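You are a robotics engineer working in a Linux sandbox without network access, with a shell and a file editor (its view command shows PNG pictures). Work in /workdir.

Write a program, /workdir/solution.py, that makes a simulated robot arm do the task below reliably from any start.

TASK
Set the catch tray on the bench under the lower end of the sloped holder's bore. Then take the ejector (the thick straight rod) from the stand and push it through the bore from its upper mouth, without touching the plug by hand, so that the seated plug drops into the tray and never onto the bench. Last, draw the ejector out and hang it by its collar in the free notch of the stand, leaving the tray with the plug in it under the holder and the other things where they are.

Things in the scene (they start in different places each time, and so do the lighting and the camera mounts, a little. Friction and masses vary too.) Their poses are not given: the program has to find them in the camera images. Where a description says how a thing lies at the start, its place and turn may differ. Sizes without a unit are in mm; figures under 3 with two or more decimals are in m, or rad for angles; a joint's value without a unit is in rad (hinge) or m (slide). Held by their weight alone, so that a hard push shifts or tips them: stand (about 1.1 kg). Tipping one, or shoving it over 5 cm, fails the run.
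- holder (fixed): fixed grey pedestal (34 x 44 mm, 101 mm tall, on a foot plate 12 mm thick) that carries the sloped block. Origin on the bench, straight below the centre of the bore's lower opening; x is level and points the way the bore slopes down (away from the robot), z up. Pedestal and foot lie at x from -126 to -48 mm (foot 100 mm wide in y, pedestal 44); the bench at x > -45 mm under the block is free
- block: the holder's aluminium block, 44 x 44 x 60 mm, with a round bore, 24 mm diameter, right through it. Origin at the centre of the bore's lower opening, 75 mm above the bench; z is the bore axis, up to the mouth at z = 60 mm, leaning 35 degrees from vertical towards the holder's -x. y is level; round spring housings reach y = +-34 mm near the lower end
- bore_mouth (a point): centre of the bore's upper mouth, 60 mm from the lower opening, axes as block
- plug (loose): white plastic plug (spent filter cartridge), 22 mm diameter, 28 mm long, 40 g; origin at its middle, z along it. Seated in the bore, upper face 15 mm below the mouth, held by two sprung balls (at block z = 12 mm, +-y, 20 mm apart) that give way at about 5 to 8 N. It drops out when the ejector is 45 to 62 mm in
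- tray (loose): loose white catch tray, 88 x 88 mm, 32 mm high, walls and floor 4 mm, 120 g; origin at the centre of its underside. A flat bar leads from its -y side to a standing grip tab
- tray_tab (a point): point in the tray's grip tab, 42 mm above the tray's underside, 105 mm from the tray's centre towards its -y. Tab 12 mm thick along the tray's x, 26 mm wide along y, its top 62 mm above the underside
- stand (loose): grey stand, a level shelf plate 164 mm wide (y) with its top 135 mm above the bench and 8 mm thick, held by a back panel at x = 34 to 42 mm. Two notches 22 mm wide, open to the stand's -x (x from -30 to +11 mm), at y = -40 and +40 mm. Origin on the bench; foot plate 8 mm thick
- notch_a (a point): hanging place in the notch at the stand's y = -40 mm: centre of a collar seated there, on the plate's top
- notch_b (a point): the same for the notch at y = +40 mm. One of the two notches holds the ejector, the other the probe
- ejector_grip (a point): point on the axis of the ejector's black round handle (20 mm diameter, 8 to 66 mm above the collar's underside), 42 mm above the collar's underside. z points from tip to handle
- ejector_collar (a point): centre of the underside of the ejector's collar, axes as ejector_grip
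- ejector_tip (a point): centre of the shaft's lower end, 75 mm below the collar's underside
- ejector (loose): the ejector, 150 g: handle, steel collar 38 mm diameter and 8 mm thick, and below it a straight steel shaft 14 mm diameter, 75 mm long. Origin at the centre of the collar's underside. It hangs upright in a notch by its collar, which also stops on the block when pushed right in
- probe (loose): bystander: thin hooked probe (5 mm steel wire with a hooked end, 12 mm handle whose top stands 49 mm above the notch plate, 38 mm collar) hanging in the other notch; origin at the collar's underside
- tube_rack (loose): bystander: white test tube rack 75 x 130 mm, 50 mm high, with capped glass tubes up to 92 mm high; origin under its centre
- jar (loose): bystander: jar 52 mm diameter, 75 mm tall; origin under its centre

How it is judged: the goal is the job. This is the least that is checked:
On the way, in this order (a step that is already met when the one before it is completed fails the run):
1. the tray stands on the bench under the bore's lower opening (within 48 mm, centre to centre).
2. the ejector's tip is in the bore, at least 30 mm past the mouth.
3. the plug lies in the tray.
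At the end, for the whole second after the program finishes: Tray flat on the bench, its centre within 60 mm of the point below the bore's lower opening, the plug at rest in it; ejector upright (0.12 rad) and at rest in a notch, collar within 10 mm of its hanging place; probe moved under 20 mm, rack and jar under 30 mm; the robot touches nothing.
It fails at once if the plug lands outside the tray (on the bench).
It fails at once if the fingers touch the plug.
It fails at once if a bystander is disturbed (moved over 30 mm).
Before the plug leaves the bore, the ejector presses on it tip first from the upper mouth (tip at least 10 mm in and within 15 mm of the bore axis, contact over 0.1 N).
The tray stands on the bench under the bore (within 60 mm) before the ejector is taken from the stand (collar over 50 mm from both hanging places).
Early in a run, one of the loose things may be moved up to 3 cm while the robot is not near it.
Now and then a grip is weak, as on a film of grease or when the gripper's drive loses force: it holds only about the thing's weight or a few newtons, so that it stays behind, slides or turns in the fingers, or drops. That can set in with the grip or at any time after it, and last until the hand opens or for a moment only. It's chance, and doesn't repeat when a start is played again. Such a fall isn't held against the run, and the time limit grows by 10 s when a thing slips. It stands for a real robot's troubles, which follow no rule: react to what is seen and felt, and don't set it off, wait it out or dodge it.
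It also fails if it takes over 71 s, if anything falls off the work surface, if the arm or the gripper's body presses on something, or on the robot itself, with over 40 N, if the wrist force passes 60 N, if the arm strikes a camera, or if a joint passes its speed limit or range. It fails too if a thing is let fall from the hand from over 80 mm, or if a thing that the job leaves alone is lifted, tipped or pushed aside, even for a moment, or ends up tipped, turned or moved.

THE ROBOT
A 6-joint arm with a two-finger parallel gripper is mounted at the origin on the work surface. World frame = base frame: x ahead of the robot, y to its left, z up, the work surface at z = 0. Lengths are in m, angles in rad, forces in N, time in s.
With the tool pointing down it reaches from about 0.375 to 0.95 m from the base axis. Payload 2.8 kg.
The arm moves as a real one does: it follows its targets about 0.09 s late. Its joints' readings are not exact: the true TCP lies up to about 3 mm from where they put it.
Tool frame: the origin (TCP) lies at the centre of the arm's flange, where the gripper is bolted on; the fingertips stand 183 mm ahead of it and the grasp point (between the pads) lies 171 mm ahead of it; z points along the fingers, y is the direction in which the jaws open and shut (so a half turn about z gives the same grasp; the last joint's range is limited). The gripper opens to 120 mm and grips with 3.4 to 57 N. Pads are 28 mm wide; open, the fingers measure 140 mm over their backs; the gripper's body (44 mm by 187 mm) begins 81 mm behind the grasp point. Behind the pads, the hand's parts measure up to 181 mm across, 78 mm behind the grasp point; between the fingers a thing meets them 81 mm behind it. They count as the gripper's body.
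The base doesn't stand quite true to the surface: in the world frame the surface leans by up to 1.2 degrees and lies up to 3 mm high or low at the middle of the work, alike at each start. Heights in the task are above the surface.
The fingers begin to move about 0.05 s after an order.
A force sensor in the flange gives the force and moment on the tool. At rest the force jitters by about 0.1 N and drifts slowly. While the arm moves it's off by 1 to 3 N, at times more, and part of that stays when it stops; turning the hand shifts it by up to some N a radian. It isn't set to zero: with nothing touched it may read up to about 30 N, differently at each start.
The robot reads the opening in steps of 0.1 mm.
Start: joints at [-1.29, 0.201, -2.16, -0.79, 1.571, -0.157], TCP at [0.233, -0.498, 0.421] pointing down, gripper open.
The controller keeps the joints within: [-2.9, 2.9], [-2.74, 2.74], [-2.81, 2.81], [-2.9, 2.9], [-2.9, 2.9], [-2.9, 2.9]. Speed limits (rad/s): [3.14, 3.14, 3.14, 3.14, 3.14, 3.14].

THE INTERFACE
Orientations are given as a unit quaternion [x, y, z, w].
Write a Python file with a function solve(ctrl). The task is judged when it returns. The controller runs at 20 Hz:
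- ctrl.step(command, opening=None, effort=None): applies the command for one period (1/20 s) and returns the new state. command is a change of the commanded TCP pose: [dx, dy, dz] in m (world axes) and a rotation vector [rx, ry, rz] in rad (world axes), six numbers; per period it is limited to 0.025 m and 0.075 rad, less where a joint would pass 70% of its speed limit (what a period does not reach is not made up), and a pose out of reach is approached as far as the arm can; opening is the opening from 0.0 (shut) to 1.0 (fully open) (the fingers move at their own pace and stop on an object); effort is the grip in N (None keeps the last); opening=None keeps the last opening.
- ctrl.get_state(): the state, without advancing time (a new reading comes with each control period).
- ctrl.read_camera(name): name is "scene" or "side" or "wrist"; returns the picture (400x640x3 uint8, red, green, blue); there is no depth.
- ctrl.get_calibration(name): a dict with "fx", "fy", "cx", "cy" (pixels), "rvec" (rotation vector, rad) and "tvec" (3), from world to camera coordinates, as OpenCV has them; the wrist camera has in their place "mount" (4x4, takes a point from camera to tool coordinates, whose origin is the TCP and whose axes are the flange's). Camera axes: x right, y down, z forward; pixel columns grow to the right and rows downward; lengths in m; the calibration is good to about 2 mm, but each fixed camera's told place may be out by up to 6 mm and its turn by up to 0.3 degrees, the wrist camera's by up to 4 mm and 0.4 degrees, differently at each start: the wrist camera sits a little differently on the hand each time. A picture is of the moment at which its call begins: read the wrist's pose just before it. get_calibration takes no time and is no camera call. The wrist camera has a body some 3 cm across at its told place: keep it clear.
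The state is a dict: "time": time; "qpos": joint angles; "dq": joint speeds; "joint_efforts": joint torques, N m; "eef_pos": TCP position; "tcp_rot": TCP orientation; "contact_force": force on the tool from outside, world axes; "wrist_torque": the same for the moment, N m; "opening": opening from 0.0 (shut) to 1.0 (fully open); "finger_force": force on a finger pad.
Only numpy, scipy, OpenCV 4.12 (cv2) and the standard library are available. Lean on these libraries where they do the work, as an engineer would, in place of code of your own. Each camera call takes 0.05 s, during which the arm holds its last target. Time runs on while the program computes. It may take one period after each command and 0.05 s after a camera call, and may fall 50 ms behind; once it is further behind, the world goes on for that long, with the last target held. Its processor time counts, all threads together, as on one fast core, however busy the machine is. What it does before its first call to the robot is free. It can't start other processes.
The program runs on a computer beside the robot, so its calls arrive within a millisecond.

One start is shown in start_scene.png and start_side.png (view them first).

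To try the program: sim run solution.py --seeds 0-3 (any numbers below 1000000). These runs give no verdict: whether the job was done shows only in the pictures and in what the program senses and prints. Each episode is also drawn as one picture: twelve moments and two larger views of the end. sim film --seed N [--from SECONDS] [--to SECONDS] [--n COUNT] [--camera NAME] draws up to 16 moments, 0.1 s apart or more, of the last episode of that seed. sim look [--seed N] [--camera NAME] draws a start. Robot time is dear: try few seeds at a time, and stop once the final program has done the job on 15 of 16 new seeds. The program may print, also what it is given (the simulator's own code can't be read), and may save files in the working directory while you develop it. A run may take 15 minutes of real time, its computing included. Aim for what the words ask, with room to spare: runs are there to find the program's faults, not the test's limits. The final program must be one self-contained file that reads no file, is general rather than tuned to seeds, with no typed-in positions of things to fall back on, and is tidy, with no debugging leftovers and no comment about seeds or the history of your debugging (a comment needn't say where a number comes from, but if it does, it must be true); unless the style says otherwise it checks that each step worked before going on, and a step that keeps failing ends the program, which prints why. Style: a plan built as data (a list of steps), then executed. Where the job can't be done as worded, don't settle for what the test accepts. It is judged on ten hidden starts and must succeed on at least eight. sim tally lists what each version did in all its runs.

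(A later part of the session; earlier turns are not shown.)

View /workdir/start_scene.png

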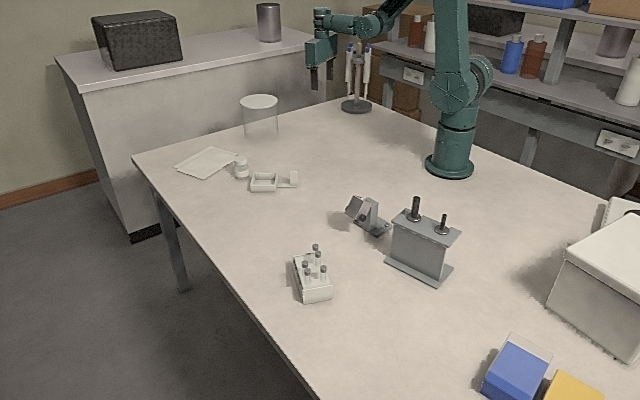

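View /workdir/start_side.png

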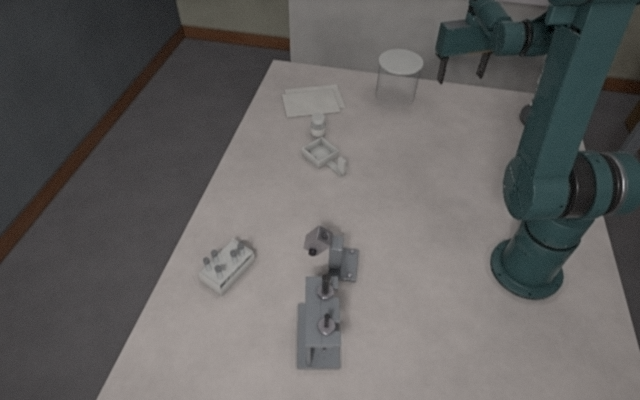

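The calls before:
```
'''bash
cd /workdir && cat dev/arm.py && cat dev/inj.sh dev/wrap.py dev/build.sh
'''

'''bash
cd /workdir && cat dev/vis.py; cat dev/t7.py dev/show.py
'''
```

```text


# --------------------------------------------------------------------- arm

PERIOD = 0.05
GRASP = shift(z=0.171)                                # grasp point in the tool frame
DOWN = turn(EX, np.pi)                                # tool pointing down, camera towards +x
JOINT_RANGE = np.array([2.9, 2.74, 2.81, 2.9, 2.9, 2.9])
MAX_GAP = 120.0                                       # mm
FAST, CARRY, NEAR, SLOW, ENTER, TOUCH = 0.45, 0.25, 0.12, 0.04, 0.024, 0.012      # m/s
CLEAR_HEIGHT = 0.235                                  # of the grasp point, to pass over the hanging ejector
CORRECTION_GAIN = 0.11                                # share of the tracking error made up per period
FORCE_PER_RADIAN = 8.0                                # allowance for the force sensor's shift as the hand turns


class StepFailed(Exception):
    """A step did not work."""


def joints_for(poses):
    """Joint angles for tool poses (NaN if out of reach). Link lengths are fitted to the arm's own readings."""
    side, shoulder, upper, fore, link, flange = 0.0862, 0.3299, 0.4193, 0.369, 0.1999, 0.0574
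    poses = np.reshape(poses, (-1, 4, 4))
    w = poses[:, :3, 3] - flange * poses[:, :3, 2]
    with np.errstate(invalid="ignore"):
        out = np.sqrt(w[:, 0] ** 2 + w[:, 1] ** 2 - side ** 2)
        q1 = np.arctan2(w[:, 1], w[:, 0]) - np.arctan2(side, out)
        hand = Rotation.from_euler("z", -q1) * Rotation.from_matrix(poses[:, :3, :3] @ DOWN[:3, :3])
        pitch, roll, spin = hand.as_euler("YXZ").T
        r, z = out - link * np.cos(pitch), w[:, 2] - shoulder + link * np.sin(pitch)
        bend = np.arccos((r * r + z * z - upper ** 2 - fore ** 2) / (2 * upper * fore))
        q2 = np.arctan2(r, z) - np.arctan2(fore * np.sin(bend), upper + fore * np.cos(bend))
    return np.c_[q1, q2, -bend, pitch + np.pi / 2 - q2 - bend, roll + np.pi / 2, -spin]


def reachable(poses, margin=0.05):
    return bool(np.all(np.abs(joints_for(poses)) < JOINT_RANGE - margin))


def between(a, b, shares):
    """Poses on the straight way from a to b."""
    poses = np.tile(np.eye(4), (len(shares), 1, 1))
    poses[:, :3, :3] = Rotation.from_rotvec(np.outer(shares, rotvec_of(b @ inv(a)))).as_matrix() @ a[:3, :3]
    poses[:, :3, 3] = a[:3, 3] + np.outer(shares, b[:3, 3] - a[:3, 3])
    return poses


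def raised(pose, height):
    return shift(z=height) @ pose


def angle_between(a, b):
    return np.arccos(np.clip((np.trace(a[:3, :3].T @ b[:3, :3]) - 1) / 2, -1, 1))


def distance(a, b):
    return np.linalg.norm(a[:3, 3] - b[:3, 3])


class Arm:
    """Moves the grasp point. All poses here are those of the grasp frame (the tool's axes at the grasp point)."""

    def __init__(self, ctrl):
        self.ctrl = ctrl
        self.state = ctrl.get_state()
        self.forces = [np.array(self.state["contact_force"])]
        self.targets = [self.pose] * 3          # the latest poses wanted
        self.sent = self.pose                   # the pose commanded: the one wanted plus the correction
        self.correction = np.zeros(6)           # shift and rotation vector
        self.gripping = False

    @property
    def pose(self):
        return frame(self.state["eef_pos"], Rotation.from_quat(self.state["tcp_rot"]).as_rotvec()) @ GRASP

    @property
    def target(self):
        return self.targets[-1]

    @property
    def gap(self):
        return self.state["opening"] * MAX_GAP

    def force(self, periods):
        return np.mean(self.forces[-periods:], 0)

    def step(self, target=None, correct=False, **gripper):
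        """One control period. With correct, the error that joint friction leaves in slow motion is fed back."""
        target = self.target if target is None else target
        if correct and distance(target, self.targets[-3]) < 0.02 and angle_between(target, self.targets[-3]) < 0.06:
            due, pose = between(self.targets[-2], self.targets[-3], [0.8])[0], self.pose      # the arm is 0.09 s late
            self.correction += CORRECTION_GAIN * np.r_[due[:3, 3] - pose[:3, 3], rotvec_of(due @ inv(pose))]
        sent = frame(rotvec=self.correction[3:]) @ target
        sent[:3, 3] = target[:3, 3] + self.correction[:3]
        old, new = self.sent @ inv(GRASP), sent @ inv(GRASP)
        self.state = self.ctrl.step(np.r_[new[:3, 3] - old[:3, 3], rotvec_of(new @ inv(old))], **gripper)
        self.sent, self.targets = sent, self.targets[1:] + [target]
        self.forces.append(np.array(self.state["contact_force"]))

    def _trajectory(self, legs, ramp):
        """Targets, one per period, along legs of (pose, speed), within the joints' speeds and with round corners."""
        poses, speeds = [self.target], []
        for goal, speed in legs:
            spin = joints_for(np.array([poses[-1], goal]) @ inv(GRASP))[:, 5]
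            stops = [goal]
            if abs(spin[1] - spin[0]) > 2:          # keep the last joint from going the short way through its stop
                half = goal @ turn(EZ, (spin[0] - spin[1]) / 2)
                half[:3, 3] = (poses[-1][:3, 3] + goal[:3, 3]) / 2
                stops = [half, goal]
            for stop in stops:
                poses.extend(between(poses[-1], stop, np.linspace(0, 1, 21)[1:]))
                speeds += [speed] * 20
        poses = np.array(poses)
        tools = poses @ inv(GRASP)
        joints = joints_for(tools)
        if not np.all(np.abs(joints) < JOINT_RANGE):
            raise StepFailed("the way is out of the arm's reach")
        turns = Rotation.from_matrix(poses[:, :3, :3])
        spans = np.max([np.linalg.norm(np.diff(poses[:, :3, 3], axis=0), axis=1) / speeds,
                        np.linalg.norm(np.diff(tools[:, :3, 3], axis=0), axis=1) / 0.47,
                        (turns[1:] * turns[:-1].inv()).magnitude() / np.minimum(1.4, 5 * np.array(speeds)),
                        np.abs(np.diff(joints, axis=0)).max(1) / 1.8], 0)
        times = np.r_[0, np.cumsum(spans + 1e-6)]
        quats = turns.as_quat()
        quats[1:] *= np.cumprod(np.sign((quats[1:] * quats[:-1]).sum(1)))[:, None]
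        ticks = np.arange(2 - ramp, np.ceil(times[-1] / PERIOD) + ramp) * PERIOD
        track = np.array([np.convolve(np.interp(ticks, times, column), np.ones(ramp) / ramp, "valid")
                          for column in np.c_[poses[:, :3, 3], quats].T]).T
        return [frame(p, r) for p, r in zip(track[:, :3], Rotation.from_quat(track[:, 3:]).as_rotvec())]

    def try_move(self, *legs, limit=15.0, ramp=6, gap=None):
        """Follow the legs and come to rest. Returns False if a force over the limit (N) stopped it."""
        rest, start = self.force(3), self.target
        gripper = {} if gap is None else {"opening": gap / MAX_GAP}
        for target in self._trajectory(legs, ramp) + [None] * 2:
            self.step(target, True, **gripper)
            if self.gripping and self.gap < 6:
                self.halt()
                raise StepFailed("the fingers lost what they held")
            allowed = limit + FORCE_PER_RADIAN * angle_between(start, self.target)
            if max(np.linalg.norm(self.force(2) - rest), np.linalg.norm(self.force(1) - rest) - 3) > allowed:
                self.halt()
                return False
        self.settle(True)
        return True

    def move(self, *legs, **options):
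        if not self.try_move(*legs, **options):
            raise StepFailed("the hand met something on its way")

    def travel(self, goal, gap):
        """Take the empty hand to a pose, passing over everything on the bench."""
        ends = [raised(pose, max(0, CLEAR_HEIGHT - pose[2, 3])) for pose in (self.target, goal)]
        if distance(self.target, goal) < 0.05 and angle_between(self.target, goal) < 0.3:
            ends = []
        elif self.target[2, 3] < CLEAR_HEIGHT - 0.05:
            self.move((ends.pop(0), FAST), ramp=4)
        self.move(*[(pose, FAST) for pose in ends + [goal]], gap=gap)

    def halt(self):
        """Take the target back to where the hand is."""
        here = self.pose
        steps = 1 + int(distance(self.target, here) / 0.012 + angle_between(self.target, here) / 0.05)
        for target in between(self.target, here, np.arange(1, steps + 1) / steps):
            self.step(target)
        self.settle()

    def settle(self, correct=False):
        for _ in range(10):
            before = self.pose
            self.step(correct=correct)
            if distance(before, self.pose) < 0.4 * MM:
                return

    def set_gap(self, gap, effort=None):
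        """Work the fingers and wait until they stop."""
        self.gripping = gap == 0
        for period in range(40):
            before = self.gap
            self.step(opening=gap / MAX_GAP, effort=effort)
            if period >= 3 and abs(self.gap - before) < 0.15:
                return


# ---------------------------------------------------------- the tray's way

TAB = shift(0, -0.105, 0.045)                         # where the tray is gripped, in its frame
TRAY_LIFT = 0.014
TRAY_OUTLINE = np.vstack([Shape().rectangle((-44, 44), (-44, 44), 0).points[::4],
                          Shape().rectangle((-18, 18), (-120, -44), 0).points[::4]])[:, :2]
HAND_OUTLINE = Shape().rectangle((-94, 94), (-127, -83), 0).points[::6, :2]


def clearance(path, outline, obstacles):
    """Least distance, at each (x, y, yaw) of the path, from the outline to obstacles (pose, x, y, radius; mm)."""
    points = (path[..., 0] + 1j * path[..., 1])[..., None] + np.exp(1j * path[..., 2:]) * (outline @ (1, 1j))
    least = np.full(path.shape[:-1], np.inf)
    for pose, x, y, radius in obstacles:
        p = (points - complex(*pose[:2, 3])) * np.exp(-1j * yaw_of(pose)) / MM
        dx, dy = np.abs(p.real - np.mean(x)) - np.ptp(x) / 2, np.abs(p.imag - np.mean(y)) - np.ptp(y) / 2
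        d = np.hypot(np.maximum(dx, 0), np.maximum(dy, 0)) + np.minimum(np.maximum(dx, dy), 0) - radius
        least = np.minimum(least, d.min(-1) * MM)
    return least


def planar(pose):
    return np.array([pose[0, 3], pose[1, 3], yaw_of(pose)])


def tray_ways(start, goal, low, tall):
    """Ways for the tray, best first, as (x, y, yaw) waypoints: by one free waypoint to a place beside the goal,
    then straight in. The tray must clear the low obstacles, the gripper's body the tall ones."""
    a, c, d = planar(start), planar(goal @ shift(y=-0.075)), planar(goal)
    if distance(start, goal) < 0.06:
        c = d.copy()
    least_turn = wrap(d[2] - a[2])
    ways = []
    for angle in (least_turn, least_turn - np.sign(least_turn) * 2 * np.pi):
        c[2] = d[2] = a[2] + angle
        vias = [(a[:2] + c[:2]) / 2 + (dx, dy) for dx in np.linspace(-0.1, 0.1, 5) for dy in np.linspace(-0.15, 0.05, 5)]
        ways += [[a, np.r_[via, a[2] + share * angle], c.copy(), d.copy()]
                 for via in vias + [a[:2]] for share in (0, 0.5, 1)]
    ways = np.array(ways)
    legs = np.diff(ways, axis=1)
    paths = (ways[:, :-1, None] + np.linspace(0.1, 1, 10)[:, None] * legs[:, :, None]).reshape(len(ways), -1, 3)
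    room = np.minimum(clearance(paths, TRAY_OUTLINE, low), clearance(paths, HAND_OUTLINE, tall) + 0.015)
    seconds = np.maximum(np.linalg.norm(legs[..., :2], axis=2) / CARRY, np.abs(legs[..., 2]) / 1.2).sum(1)
    cost = seconds + 30 * (np.maximum(1 - room / 0.045, 0) ** 3).mean(1) + 50 * (room.min(1) < 0.004)
    return ways[np.argsort(cost)]


inj () 
{ 
    sed "s/^INJECT=None/INJECT=$1/" dev/run.py > dev/run_$2.py;
    sim run dev/run_$2.py --seeds $2
}


# ======== development logging (not part of the solution)
import pickle, glob, time as _time
_L=dict(states=[],views=[],fits=[],marks=[],cmds=[])
def _d6(T): return np.r_[T[:3,3]*1e3,np.degrees(Rotation.from_matrix(T[:3,:3]).as_euler('xyz'))].round(1).tolist()
class _C:
    def __init__(s,c): s.c=c
    def step(s,cmd,**k):
        if INJECT and _cur[0]==INJECT[0] and not _L.get('inj'):
            _L['n']=_L.get('n',0)+1
            if _L['n']>=INJECT[1]: _L['inj']=[INJECT[2]]
        if _L.get('inj'):
            _L['inj'][0]-=1
            if _L['inj'][0]>=0: k=dict(k,**INJECT[3])
            elif _L['inj'][0]==-1 and 'opening' not in k: k=dict(opening=0.,effort=55.)
        st=s.c.step(cmd,**k);_L['states'].append(st);_L['cmds'].append(np.array(cmd));return st
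    def get_state(s): return s.c.get_state()
    def get_calibration(s,n): return s.c.get_calibration(n)
    def read_camera(s,n):
        st=s.c.get_state();im=s.c.read_camera(n);_L['views'].append((n,st,im,_cur[0]));return im
_cur=[''];_job=[None]
INJECT=None
_fit=View.fit
def _f(self,shape,pose,*a,**k):
    T,q=_fit(self,shape,pose,*a,**k)
    nm=next((n for n,v in globals().items() if v is shape),'fingers')
    _L['fits'].append((len(_L['views'])-1,nm,self.camera,pose,T,q));return T,q
View.fit=_f
_solve=solve
def solve(ctrl):
    c=_C(ctrl);_L['cal']={n:ctrl.get_calibration(n) for n in('wrist','scene','side')}
    def mark(st):
        def g(self):
            n=st.action.__name__;_cur[0]=n;_L['marks'].append((ctrl.get_state()['time'],n));_L['mount']=self.mount;_job[0]=self
            _L.setdefault('jobs',[]).append({k:v for k,v in vars(self).items() if k not in('ctrl','arm')})
            return st.action(self)
        return st._replace(action=g)
    PLAN[:]=[mark(s) for s in PLAN]
    try: _solve(c)
    finally:
        n=len(glob.glob('data/r*.pkl'));print('log',n,' '.join(f'{m}@{t:.0f}' for t,m in _L['marks']) if len(_L['marks'])!=19 else '')
        pickle.dump(_L,open(f'data/r{n}.pkl','wb'))
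cd /workdir; cat dev/vis.py dev/arm.py dev/job.py > solution.py; cat solution.py dev/wrap.py > dev/run.py
```

```text
import copy
import itertools
from collections import Counter
from typing import Callable, NamedTuple

import cv2
import numpy as np
from scipy.spatial.transform import Rotation

cv2.setNumThreads(1)
MM = 1e-3
EX, EY, EZ = np.eye(3)


# ---------------------------------------------------------------- geometry

def frame(pos=(0, 0, 0), rotvec=(0, 0, 0)):
    T = np.eye(4)
    T[:3, :3] = cv2.Rodrigues(np.asarray(rotvec, float))[0]
    T[:3, 3] = pos
    return T


def shift(x=0.0, y=0.0, z=0.0):
    return frame((x, y, z))


def turn(axis, angle):
    return frame(rotvec=axis * angle)


def apply(T, points):
    return np.asarray(points, float) @ T[:3, :3].T + T[:3, 3]


def rotvec_of(R):
    return Rotation.from_matrix(R[:3, :3]).as_rotvec()


def yaw_of(T):
    return np.arctan2(T[1, 0], T[0, 0])


def wrap(angle):
    return (angle + np.pi) % (2 * np.pi) - np.pi


def grid(x=(0,), y=(0,), z=(0,)):
    return np.stack(np.meshgrid(x, y, z), -1).reshape(-1, 3)


def unit(v):
    return v / (np.linalg.norm(v, axis=-1, keepdims=True) + 1e-12)


inv = np.linalg.inv


# ------------------------------------------------------------------ shapes

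class Shape:
    """Edges to look for, and the solids that may hide them. Built in mm, kept in m."""
    SPACING = 3.0

    def __init__(self, contrast=0.06):
        self.contrast = contrast        # slope of log brightness, per pixel, of a good edge of this thing
        self.points, self.tangents = np.zeros((0, 3)), np.zeros((0, 3))
        self.boxes, self.rods = [], []

    def _add(self, points, tangents, at):
        self.points = np.vstack([self.points, apply(at, points * MM)])
        self.tangents = np.vstack([self.tangents, tangents @ at[:3, :3].T])

    def lines(self, corners, at=np.eye(4)):
        corners = np.array(corners, float)
        for a, b in zip(corners, corners[1:]):
            n = max(1, int(np.linalg.norm(b - a) / self.SPACING))
            u = (np.arange(n)[:, None] + 0.5) / n
            self._add(a + u * (b - a), np.tile(unit(b - a), (n, 1)), at)
        return self

    def rectangle(self, x, y, z, at=np.eye(4)):
        return self.lines([(x[i], y[j], z) for i, j in ((0, 0), (1, 0), (1, 1), (0, 1), (0, 0))], at)

    def ring(self, radius, z, at=np.eye(4)):
        a = np.linspace(0, 2 * np.pi, int(2 * np.pi * radius / self.SPACING) + 4, endpoint=False)
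        self._add(np.c_[radius * np.cos(a), radius * np.sin(a), z + 0 * a], np.c_[-np.sin(a), np.cos(a), 0 * a], at)
        return self

    def solid(self, x, y, z, at=np.eye(4)):
        self.boxes.append((at, np.array([x, y, z], float).T * MM))
        return self

    def box(self, x, y, z, at=np.eye(4)):
        for height in z:
            self.rectangle(x, y, height, at)
        for i in x:
            for j in y:
                self.lines([(i, j, z[0]), (i, j, z[1])], at)
        return self.solid(x, y, z, at)

    def rod(self, radius, z, at=np.eye(4)):
        self.rods.append((at, radius * MM, np.array(z) * MM))
        return self.ring(radius, z[0], at).ring(radius, z[1], at)

    def outline(self, eye):
        """Edge points and their tangents as seen from eye (in the shape's frame)."""
        points, tangents = [self.points], [self.tangents]
        for at, radius, z in self.rods:
            e = apply(inv(at), eye)
            if np.hypot(*e[:2]) > 1.5 * radius:
                h = np.arange(z[0] + 2 * MM, z[1] - MM, self.SPACING * MM)
                for side in (-1, 1):
                    a = np.arctan2(e[1], e[0]) + side * np.arccos(radius / np.hypot(*e[:2]))
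                    points.append(apply(at, np.c_[radius * np.cos(a) + 0 * h, radius * np.sin(a) + 0 * h, h]))
                    tangents.append(np.tile(at[:3, 2], (len(h), 1)))
        points, tangents = np.vstack(points), np.vstack(tangents)
        seen = ~self.hides(points, eye)
        return points[seen], tangents[seen]

    def hides(self, points, eye, skin=0.3 * MM):
        """Which of the points have one of the solids between them and the eye."""
        hidden = np.zeros(len(points), bool)
        for at, bounds in self.boxes:
            p = apply(inv(at), points)
            d = apply(inv(at), eye) - p + 1e-9
            t = (bounds[:, None] + np.array([skin, -skin])[:, None, None] - p) / d
            hidden |= np.maximum(t.min(0).max(1), 0) < np.minimum(t.max(0).min(1), 1)
        for at, radius, z in self.rods:
            p = apply(inv(at), points)
            d = apply(inv(at), eye) - p + 1e-9
            t = (z[:, None] + np.array([[skin], [-skin]]) - p[:, 2]) / d[:, 2]
            lo, hi = np.maximum(t.min(0), 0), np.minimum(t.max(0), 1)
            nearest = np.clip(-(p * d)[:, :2].sum(1) / (d * d)[:, :2].sum(1), lo, hi)
            hidden |= (lo < hi) & (np.linalg.norm((p + nearest[:, None] * d)[:, :2], axis=1) < radius - skin)
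        return hidden

    def hulls(self):
        """Corner points of each solid."""
        for at, bounds in self.boxes:
            yield apply(at, grid(*bounds.T))
        a = np.linspace(0, 2 * np.pi, 16, endpoint=False)
        for at, radius, z in self.rods:
            yield apply(at, np.vstack([np.c_[radius * np.cos(a), radius * np.sin(a), h + 0 * a] for h in z]))


BORE_LEAN = np.radians(35)
BLOCK = shift(z=75 * MM) @ turn(EY, -BORE_LEAN)       # in the holder's frame
MOUTH = BLOCK @ shift(z=60 * MM)
NOTCHES = [shift(0, y * MM, 135 * MM) for y in (-40, 40)]


def tray_shape():
    s = Shape(0.025).box((-44, 44), (-44, 44), (0, 32)).rectangle((-40, 40), (-40, 40), 32)
    s.box((-6, 6), (-118, -92), (8, 62))
    return s.lines([(-12, -47, 8), (-12, -118, 8), (12, -118, 8), (12, -47, 8)])


def holder_shape():
    s = Shape().box((-22, 22), (-22, 22), (0, 60), BLOCK).ring(12, 60, BLOCK)
    s.box((-125, -52), (-49.5, 49.5), (0, 12))
    s.solid((-83, -49), (-22, 22), (12, 101)).solid((-49, -35), (-22, 22), (85, 101))
    for side in (-1, 1):
        s.rod(9, (22, 34), BLOCK @ shift(z=12 * MM) @ turn(EX, side * np.pi / 2))
    return s


def stand_shape():
    s = Shape(0.12).box((-35, 63), (-80, 80), (0, 8)).solid((34, 42), (-75, 75), (8, 127))
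    for z in (127, 135):
        for run in ([(-16, -51), (-30, -51), (-30, -82), (45, -82), (45, 82), (-30, 82), (-30, 51), (-16, 51)],
                    [(-16, 29), (-30, 29), (-30, -29), (-16, -29)]):
            s.lines([(x, y, z) for x, y in run])
    for y in ((-82, -51), (-29, 29), (51, 82)):
        s.solid((-30, 12), y, (127, 135))
    return s.solid((-16, 45), (-82, 82), (127, 135))


def ejector_shape(at):
    """Its ends are chamfered, so its outline is a little shorter than it is."""
    return Shape().rod(7, (-72.5, 0), at).rod(19, (0, 8), at).rod(10, (8, 64), at)


def hand_shape(gap):
    """The hand in the tool frame, for a gap between the pads in mm. Its edges are the fingers' silhouette in the
    wrist camera, as measured in that camera's pictures."""
    s, y = Shape(0.1), gap / 2
    for k in (-1, 1):
        s.lines([(11.7, k * (y + 12.2), 118), (11.7, k * (y + 9.8), 181)])
        for start in (4, 5.5):
            s.lines([(11.7, k * (y + start), 183), (11.7, k * (y + start + 3.2), 183)])
        s.lines([(11, k * (y + 1.5), 182), (-12, k * (y + 1.5), 182)])
        s.lines([(-14.1, k * (y + 1.5), 179), (-14.1, k * (y + 1.5), 138)])
        s.solid((-13, 13), sorted((k * (y + 1), k * (y + 11))), (90, 183))
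        s.solid((-14, 14), sorted((k * (y + 2), k * (y + 40))), (80, 114))
    return s.solid((-22, 22), (-94, 94), (60, 81))


TRAY, HOLDER, STAND = tray_shape(), holder_shape(), stand_shape()
EJECTOR = ejector_shape(np.eye(4))
EJECTOR_HEAD = Shape().rod(19, (0, 8)).rod(10, (8, 64))
HANDLE_TOP = Shape().ring(10, 64)
JAR = Shape(0.025).rod(26, (0, 62)).rod(24, (62, 75))
RACK = Shape(0.025).box((-37.5, 37.5), (-65, 65), (0, 48))


# ------------------------------------------------------------------ vision

def sample(image, pixels):
    """The image's values at a grid (rows x columns x 2) of pixels."""
    return cv2.remap(image, pixels.astype(np.float32), None, cv2.INTER_LINEAR, borderMode=cv2.BORDER_REPLICATE)


def edge_response(gx, gy, cos, sin, contrast):
    """How much (0 to 1) a gradient looks like an edge that runs in the direction (cos, sin)."""
    across, along = np.abs(cos * gy - sin * gx), np.abs(cos * gx + sin * gy)
    return np.maximum(across - 1.5 * along, 0) / (across + contrast)


UNSEEN = 0.08       # response given to an edge that can't be seen


class View:
    """One wrist picture with the camera's pose, in which shapes are found and fitted."""

    def __init__(self, picture, calibration, camera):
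        self.picture, self.camera = picture, camera
        self.K = np.array([[calibration["fx"], 0, calibration["cx"]],
                           [0, calibration["fy"], calibration["cy"]], [0, 0, 1]])
        self.log = cv2.GaussianBlur(np.log(picture.astype(np.float32) + 25), (0, 0), 0.7)
        self.grey = self.log.mean(2)
        self.free = np.zeros(picture.shape[:2], np.uint8)
        self.free[3:-3, 3:-3] = 1

    def project(self, pose, points):
        p = apply(inv(self.camera) @ pose, points) @ self.K.T
        return p[:, :2] / np.maximum(p[:, 2:], 0.01)

    def without(self, shape, pose, margin=4):
        """This view with the part that a shape covers left out."""
        view = copy.copy(self)
        view.free = self.free.copy()
        for corners in shape.hulls():
            hull = cv2.convexHull(self.project(pose, corners).round().astype(np.int32))
            cv2.fillConvexPoly(view.free, hull, 0)
            cv2.polylines(view.free, [hull], True, 0, 2 * margin)
        return view

    def is_free(self, pixels):
        return sample(self.free, pixels.reshape(-1, pixels.shape[-2], 2)).reshape(pixels.shape[:-1]) > 0

    def coverage(self, shape, pose):
        """The share of a shape's outline that lies in the usable part of the picture."""
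        return self.is_free(self.project(pose, shape.outline((inv(pose) @ self.camera)[:3, 3])[0])).mean()

    def _edges_near(self, pixels, tangents, spread, contrast):
        """For each pixel: how far along its normal the likeliest edge lies, and that edge's contrast."""
        normals = tangents[:, ::-1] * (1, -1)
        s = np.arange(-2 * spread - 2, 2 * spread + 2.1, 0.5)
        rays = pixels[:, None] + s[:, None] * normals[:, None]
        profile = np.mean([sample(self.log, rays + k * tangents[:, None]) for k in (-1.5, 0, 1.5)], 0)
        slope, s = np.sqrt(((profile[:, 2:] - profile[:, :-2]) ** 2).mean(2)), s[1:-1]
        left, mid, right, s = slope[:, :-2], slope[:, 1:-1], slope[:, 2:], s[1:-1]
        merit = ((mid >= left) & (mid > right)) * mid / (mid + contrast) * np.exp(-0.5 * (s / spread) ** 2)
        best = np.arange(len(pixels)), merit.argmax(1)
        left, mid, right = left[best], mid[best], right[best]
        offset = s[best[1]] + 0.5 * np.clip(0.5 * (right - left) / (2 * mid - left - right + 1e-9), -0.5, 0.5)
        return normals, offset, mid * (merit[best] > 0)

    def fit(self, shape, pose, doubt, spreads=(4, 3, 2, 2, 1.5, 1.5)):
        """Pull a shape's outline onto the picture's edges. doubt: how far the pose may be out along and about its
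        own axes. Returns the pose and the share of the outline that found an edge."""
        doubt, x = np.asarray(doubt, float), np.zeros(6)

        def place(x):
            return pose @ frame(x[:3] * doubt[:3], x[3:] * doubt[3:])

        for spread in spreads:
            T = place(x)
            points, tangents = shape.outline((inv(T) @ self.camera)[:3, 3])
            pixels = self.project(T, points)
            along = self.project(T, points + MM * tangents) - pixels
            usable = self.is_free(pixels) & (np.linalg.norm(along, axis=1) > 0.2)
            if usable.sum() < 20:
                return pose, 0.0
            points, pixels = points[usable], pixels[usable]
            normals, offset, contrast = self._edges_near(pixels, unit(along[usable]), spread, shape.contrast)
            J = np.stack([((self.project(place(x + 0.01 * e), points) - pixels) * normals).sum(1) / 0.01
                          for e in np.eye(6)], 1)
            step = np.zeros(6)
            for _ in range(4):
                miss = offset - J @ step
                weight = np.clip(contrast / shape.contrast, 0, 1) ** 2 / (1 + (miss / (0.5 * spread)) ** 2)
                step = np.linalg.solve(J.T * weight @ J + np.eye(6), J.T * weight @ offset - x)
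            x += step
        return place(x), float(np.mean((np.abs(miss) < 1) * np.clip(contrast / (0.02 + shape.contrast / 2), 0, 1)))

    def search(self, shape, plane, reach, yaws, cell, count):
        """The best few (pose, score) for a shape standing on a plane, within reach of that frame's origin:
        its level edges are matched against the picture redrawn at each edge's height."""
        bins, pad = 12, int(np.abs(shape.points[:, :2]).max() * 1.5 / cell) + 2
        n = int(2 * reach / cell) + 1
        size, layers = (n + 2 * pad, n + 2 * pad), {}

        def layer(z, direction):
            if z not in layers:
                M = (inv(self.camera) @ plane @ shift(-reach - pad * cell, -reach - pad * cell, z))[:3]
                H = self.K @ (M[:, [0, 1, 3]] * (cell, cell, 1))
                flags = cv2.INTER_LINEAR | cv2.WARP_INVERSE_MAP
                flat = cv2.warpPerspective(self.grey, H, size, flags=flags, borderMode=cv2.BORDER_REPLICATE)
                layers[z] = (cv2.Sobel(flat, cv2.CV_32F, 1, 0, scale=1 / 8),
                             cv2.Sobel(flat, cv2.CV_32F, 0, 1, scale=1 / 8),
                             cv2.warpPerspective(self.free, H, size, flags=flags) == 0)
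            if (z, direction) not in layers:
                gx, gy, blind = layers[z]
                angle = np.float32(direction * np.pi / bins)
                response = edge_response(gx, gy, np.cos(angle), np.sin(angle), shape.contrast)
                response[blind] = UNSEEN
                layers[z, direction] = cv2.GaussianBlur(response, (0, 0), 0.7)
            return layers[z, direction]

        top, top_yaw = np.zeros((n, n), np.float32), np.zeros((n, n))
        for yaw in yaws:
            Rz = turn(EZ, yaw)
            eye = (inv(plane @ Rz) @ self.camera)[:3, 3]
            points, tangents = shape.outline(eye)
            level = np.abs(tangents[:, 2]) < 0.7
            points, tangents = apply(Rz, points[level][::2]), apply(Rz, tangents[level][::2])
            directions = np.round(np.arctan2(tangents[:, 1], tangents[:, 0]) * bins / np.pi).astype(int) % bins
            score = np.zeros((n, n), np.float32)
            for (i, j), z, d in zip((points[:, :2] / cell).round().astype(int) + pad,
                                    np.round(points[:, 2] / 0.008) * 0.008, directions):
                score += layer(z, d)[j:j + n, i:i + n]
            score /= len(points)
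            top_yaw[score > top] = yaw
            top = np.maximum(top, score)
        found = []
        for _ in range(count):
            j, i = np.unravel_index(top.argmax(), top.shape)
            found.append((plane @ shift(i * cell - reach, j * cell - reach) @ turn(EZ, top_yaw[j, i]), top[j, i]))
            cv2.circle(top, (int(i), int(j)), 6, 0, -1)
        return found

    def match(self, shape, poses, offsets, count, bonus=None):
        """The best few of the poses, each tried with all the offsets (in its own frame).
        bonus(pose, offsets) adds other evidence to the scores."""
        smooth = cv2.GaussianBlur(self.grey, (0, 0), 1.2)
        gx, gy = (cv2.Sobel(smooth, cv2.CV_32F, i, 1 - i, scale=1 / 8) for i in (1, 0))
        found = []
        for pose in poses:
            points, tangents = (a[::2] for a in shape.outline((inv(pose) @ self.camera)[:3, 3]))
            along = unit(self.project(pose, points + MM * tangents) - self.project(pose, points)).astype(np.float32)
            M = self.K @ (inv(self.camera) @ pose)[:3]
            p = (offsets @ M[:, :3].T).astype(np.float32)[:, None] + apply(M, points).astype(np.float32)
            pixels = p[..., :2] / p[..., 2:]
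            response = edge_response(sample(gx, pixels), sample(gy, pixels), *along.T, shape.contrast / 2)
            scores = np.where(self.is_free(pixels), response, UNSEEN).mean(1)
            if bonus:
                scores += bonus(pose, offsets)
            found.append((pose @ frame(offsets[scores.argmax()]), scores.max()))
        return [pose for pose, _ in sorted(found, key=lambda item: -item[1])[:count]]

    def darkness(self, pose, points):
        """How much darker (log ratio) the picture is at the points than it is overall."""
        return np.median(self.grey[::4, ::4]) - np.median(sample(self.grey, self.project(pose, points)[None]))
import sys;sys.path.insert(0,'dev')
from show import *
class C:
    def __init__(s,L): s.L=L;s.i=0
    def get_state(s): return s.L['views'][s.i][1]
    def read_camera(s,n): return s.L['views'][s.i][2]
    def get_calibration(s,n): return s.L['cal'][n]
if __name__=='__main__':
 for n in sys.argv[1:]:
  L=load(n);c=C(L);j=Job(c);j.calibrate_camera();j.arm.travel=lambda *a:None;c.i=1;j.find_fixtures();J=L['jobs'][-1];j.bench=J['bench']
  print('log',n,'survey',d6(j.stand@J['notch']),d6(j.holder@MOUTH),'ejector',d6([x for x in L['jobs'] if x['held'] is not None][0]['ejector']))
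  seen=set()
  for c.i,(_,st,pic,cur) in enumerate(L['views']):
    if cur in seen: continue
    seen.add(cur);v=j.look()
    if cur in('find_ejector','grip_ejector','hang_ejector','check_ejector','lift_ejector'):
        try: T=j.find_again(v,'s',STAND,j.stand,.02);print('  ',c.i,cur,'notch',d6(T@J['notch']),v.fit(STAND,T,ON_BENCH)[1])
        except Exception as e: print(e)
    if cur in('check_tray','check_plug','bring_to_bore','draw_out'):
        if cur in('bring_to_bore','draw_out'): v=v.without(EJECTOR,j.arm.pose@inv(grasp_at(GRIP_LEAN)))
        try: T=j.find_again(v,'s',HOLDER,j.holder,.012);print('  ',c.i,cur,'mouth',d6(T@MOUTH),v.fit(HOLDER,T,ON_BENCH)[1])
        except Exception as e: print(e)
import sys;sys.path.insert(0,'.')
import solution as S
from solution import *
import pickle
np.set_printoptions(precision=1,suppress=True,linewidth=170)
def tool(st): return frame(st['eef_pos'],Rotation.from_quat(st['tcp_rot']).as_rotvec())
def d6(T): return np.r_[T[:3,3]*1e3,np.degrees(Rotation.from_matrix(T[:3,:3]).as_euler('xyz'))]
def load(n): return pickle.load(open(f'data/r{n}.pkl','rb'))
def overlay(L,i,Z=2):
    n,st,pic,cur=L['views'][i]
    im=cv2.resize(pic[...,::-1],None,fx=Z,fy=Z,interpolation=cv2.INTER_CUBIC)
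    for j,nm,cam,p0,T,q in L['fits']:
        if j==i and hasattr(S,nm):
            v=View(pic,L['cal']['wrist'],cam);p,_=getattr(S,nm).outline((inv(T)@cam)[:3,3])
            for u in v.project(T,p): cv2.circle(im,tuple(((u+.5)*Z-.5).round().astype(int).tolist()),int(Z>2),(0,0,255),-1)
    cv2.putText(im,f"{i} {cur} {st['time']:.1f}",(5,20),0,.6,(0,255,255),2);return im
if __name__=='__main__':
    L=load(sys.argv[1])
    for j,nm,cam,p0,T,q in L['fits']:
        st=L['views'][j][1]
        print(j,f"{st['time']:.1f}",L['views'][j][3],nm,d6(T),round(q,2),'moved',((T-p0)[:3,3]*1e3),*(['inhand',d6(DOWN@inv(tool(st)@GRASP)@T)] if nm=='EJECTOR' else []))
    idx=[int(a) for a in sys.argv[2:]] or range(1,len(L['views']))
    big=len(idx)<=4
    ims=[overlay(L,i,3)[100:1100,480:1440] if big else overlay(L,i,1) for i in idx];k=2 if big else 3
    ims+=[ims[0]*0]*(-len(ims)%k)
    cv2.imwrite('m.png',np.vstack([np.hstack(ims[i:i+k]) for i in range(0,len(ims),k)]))
```

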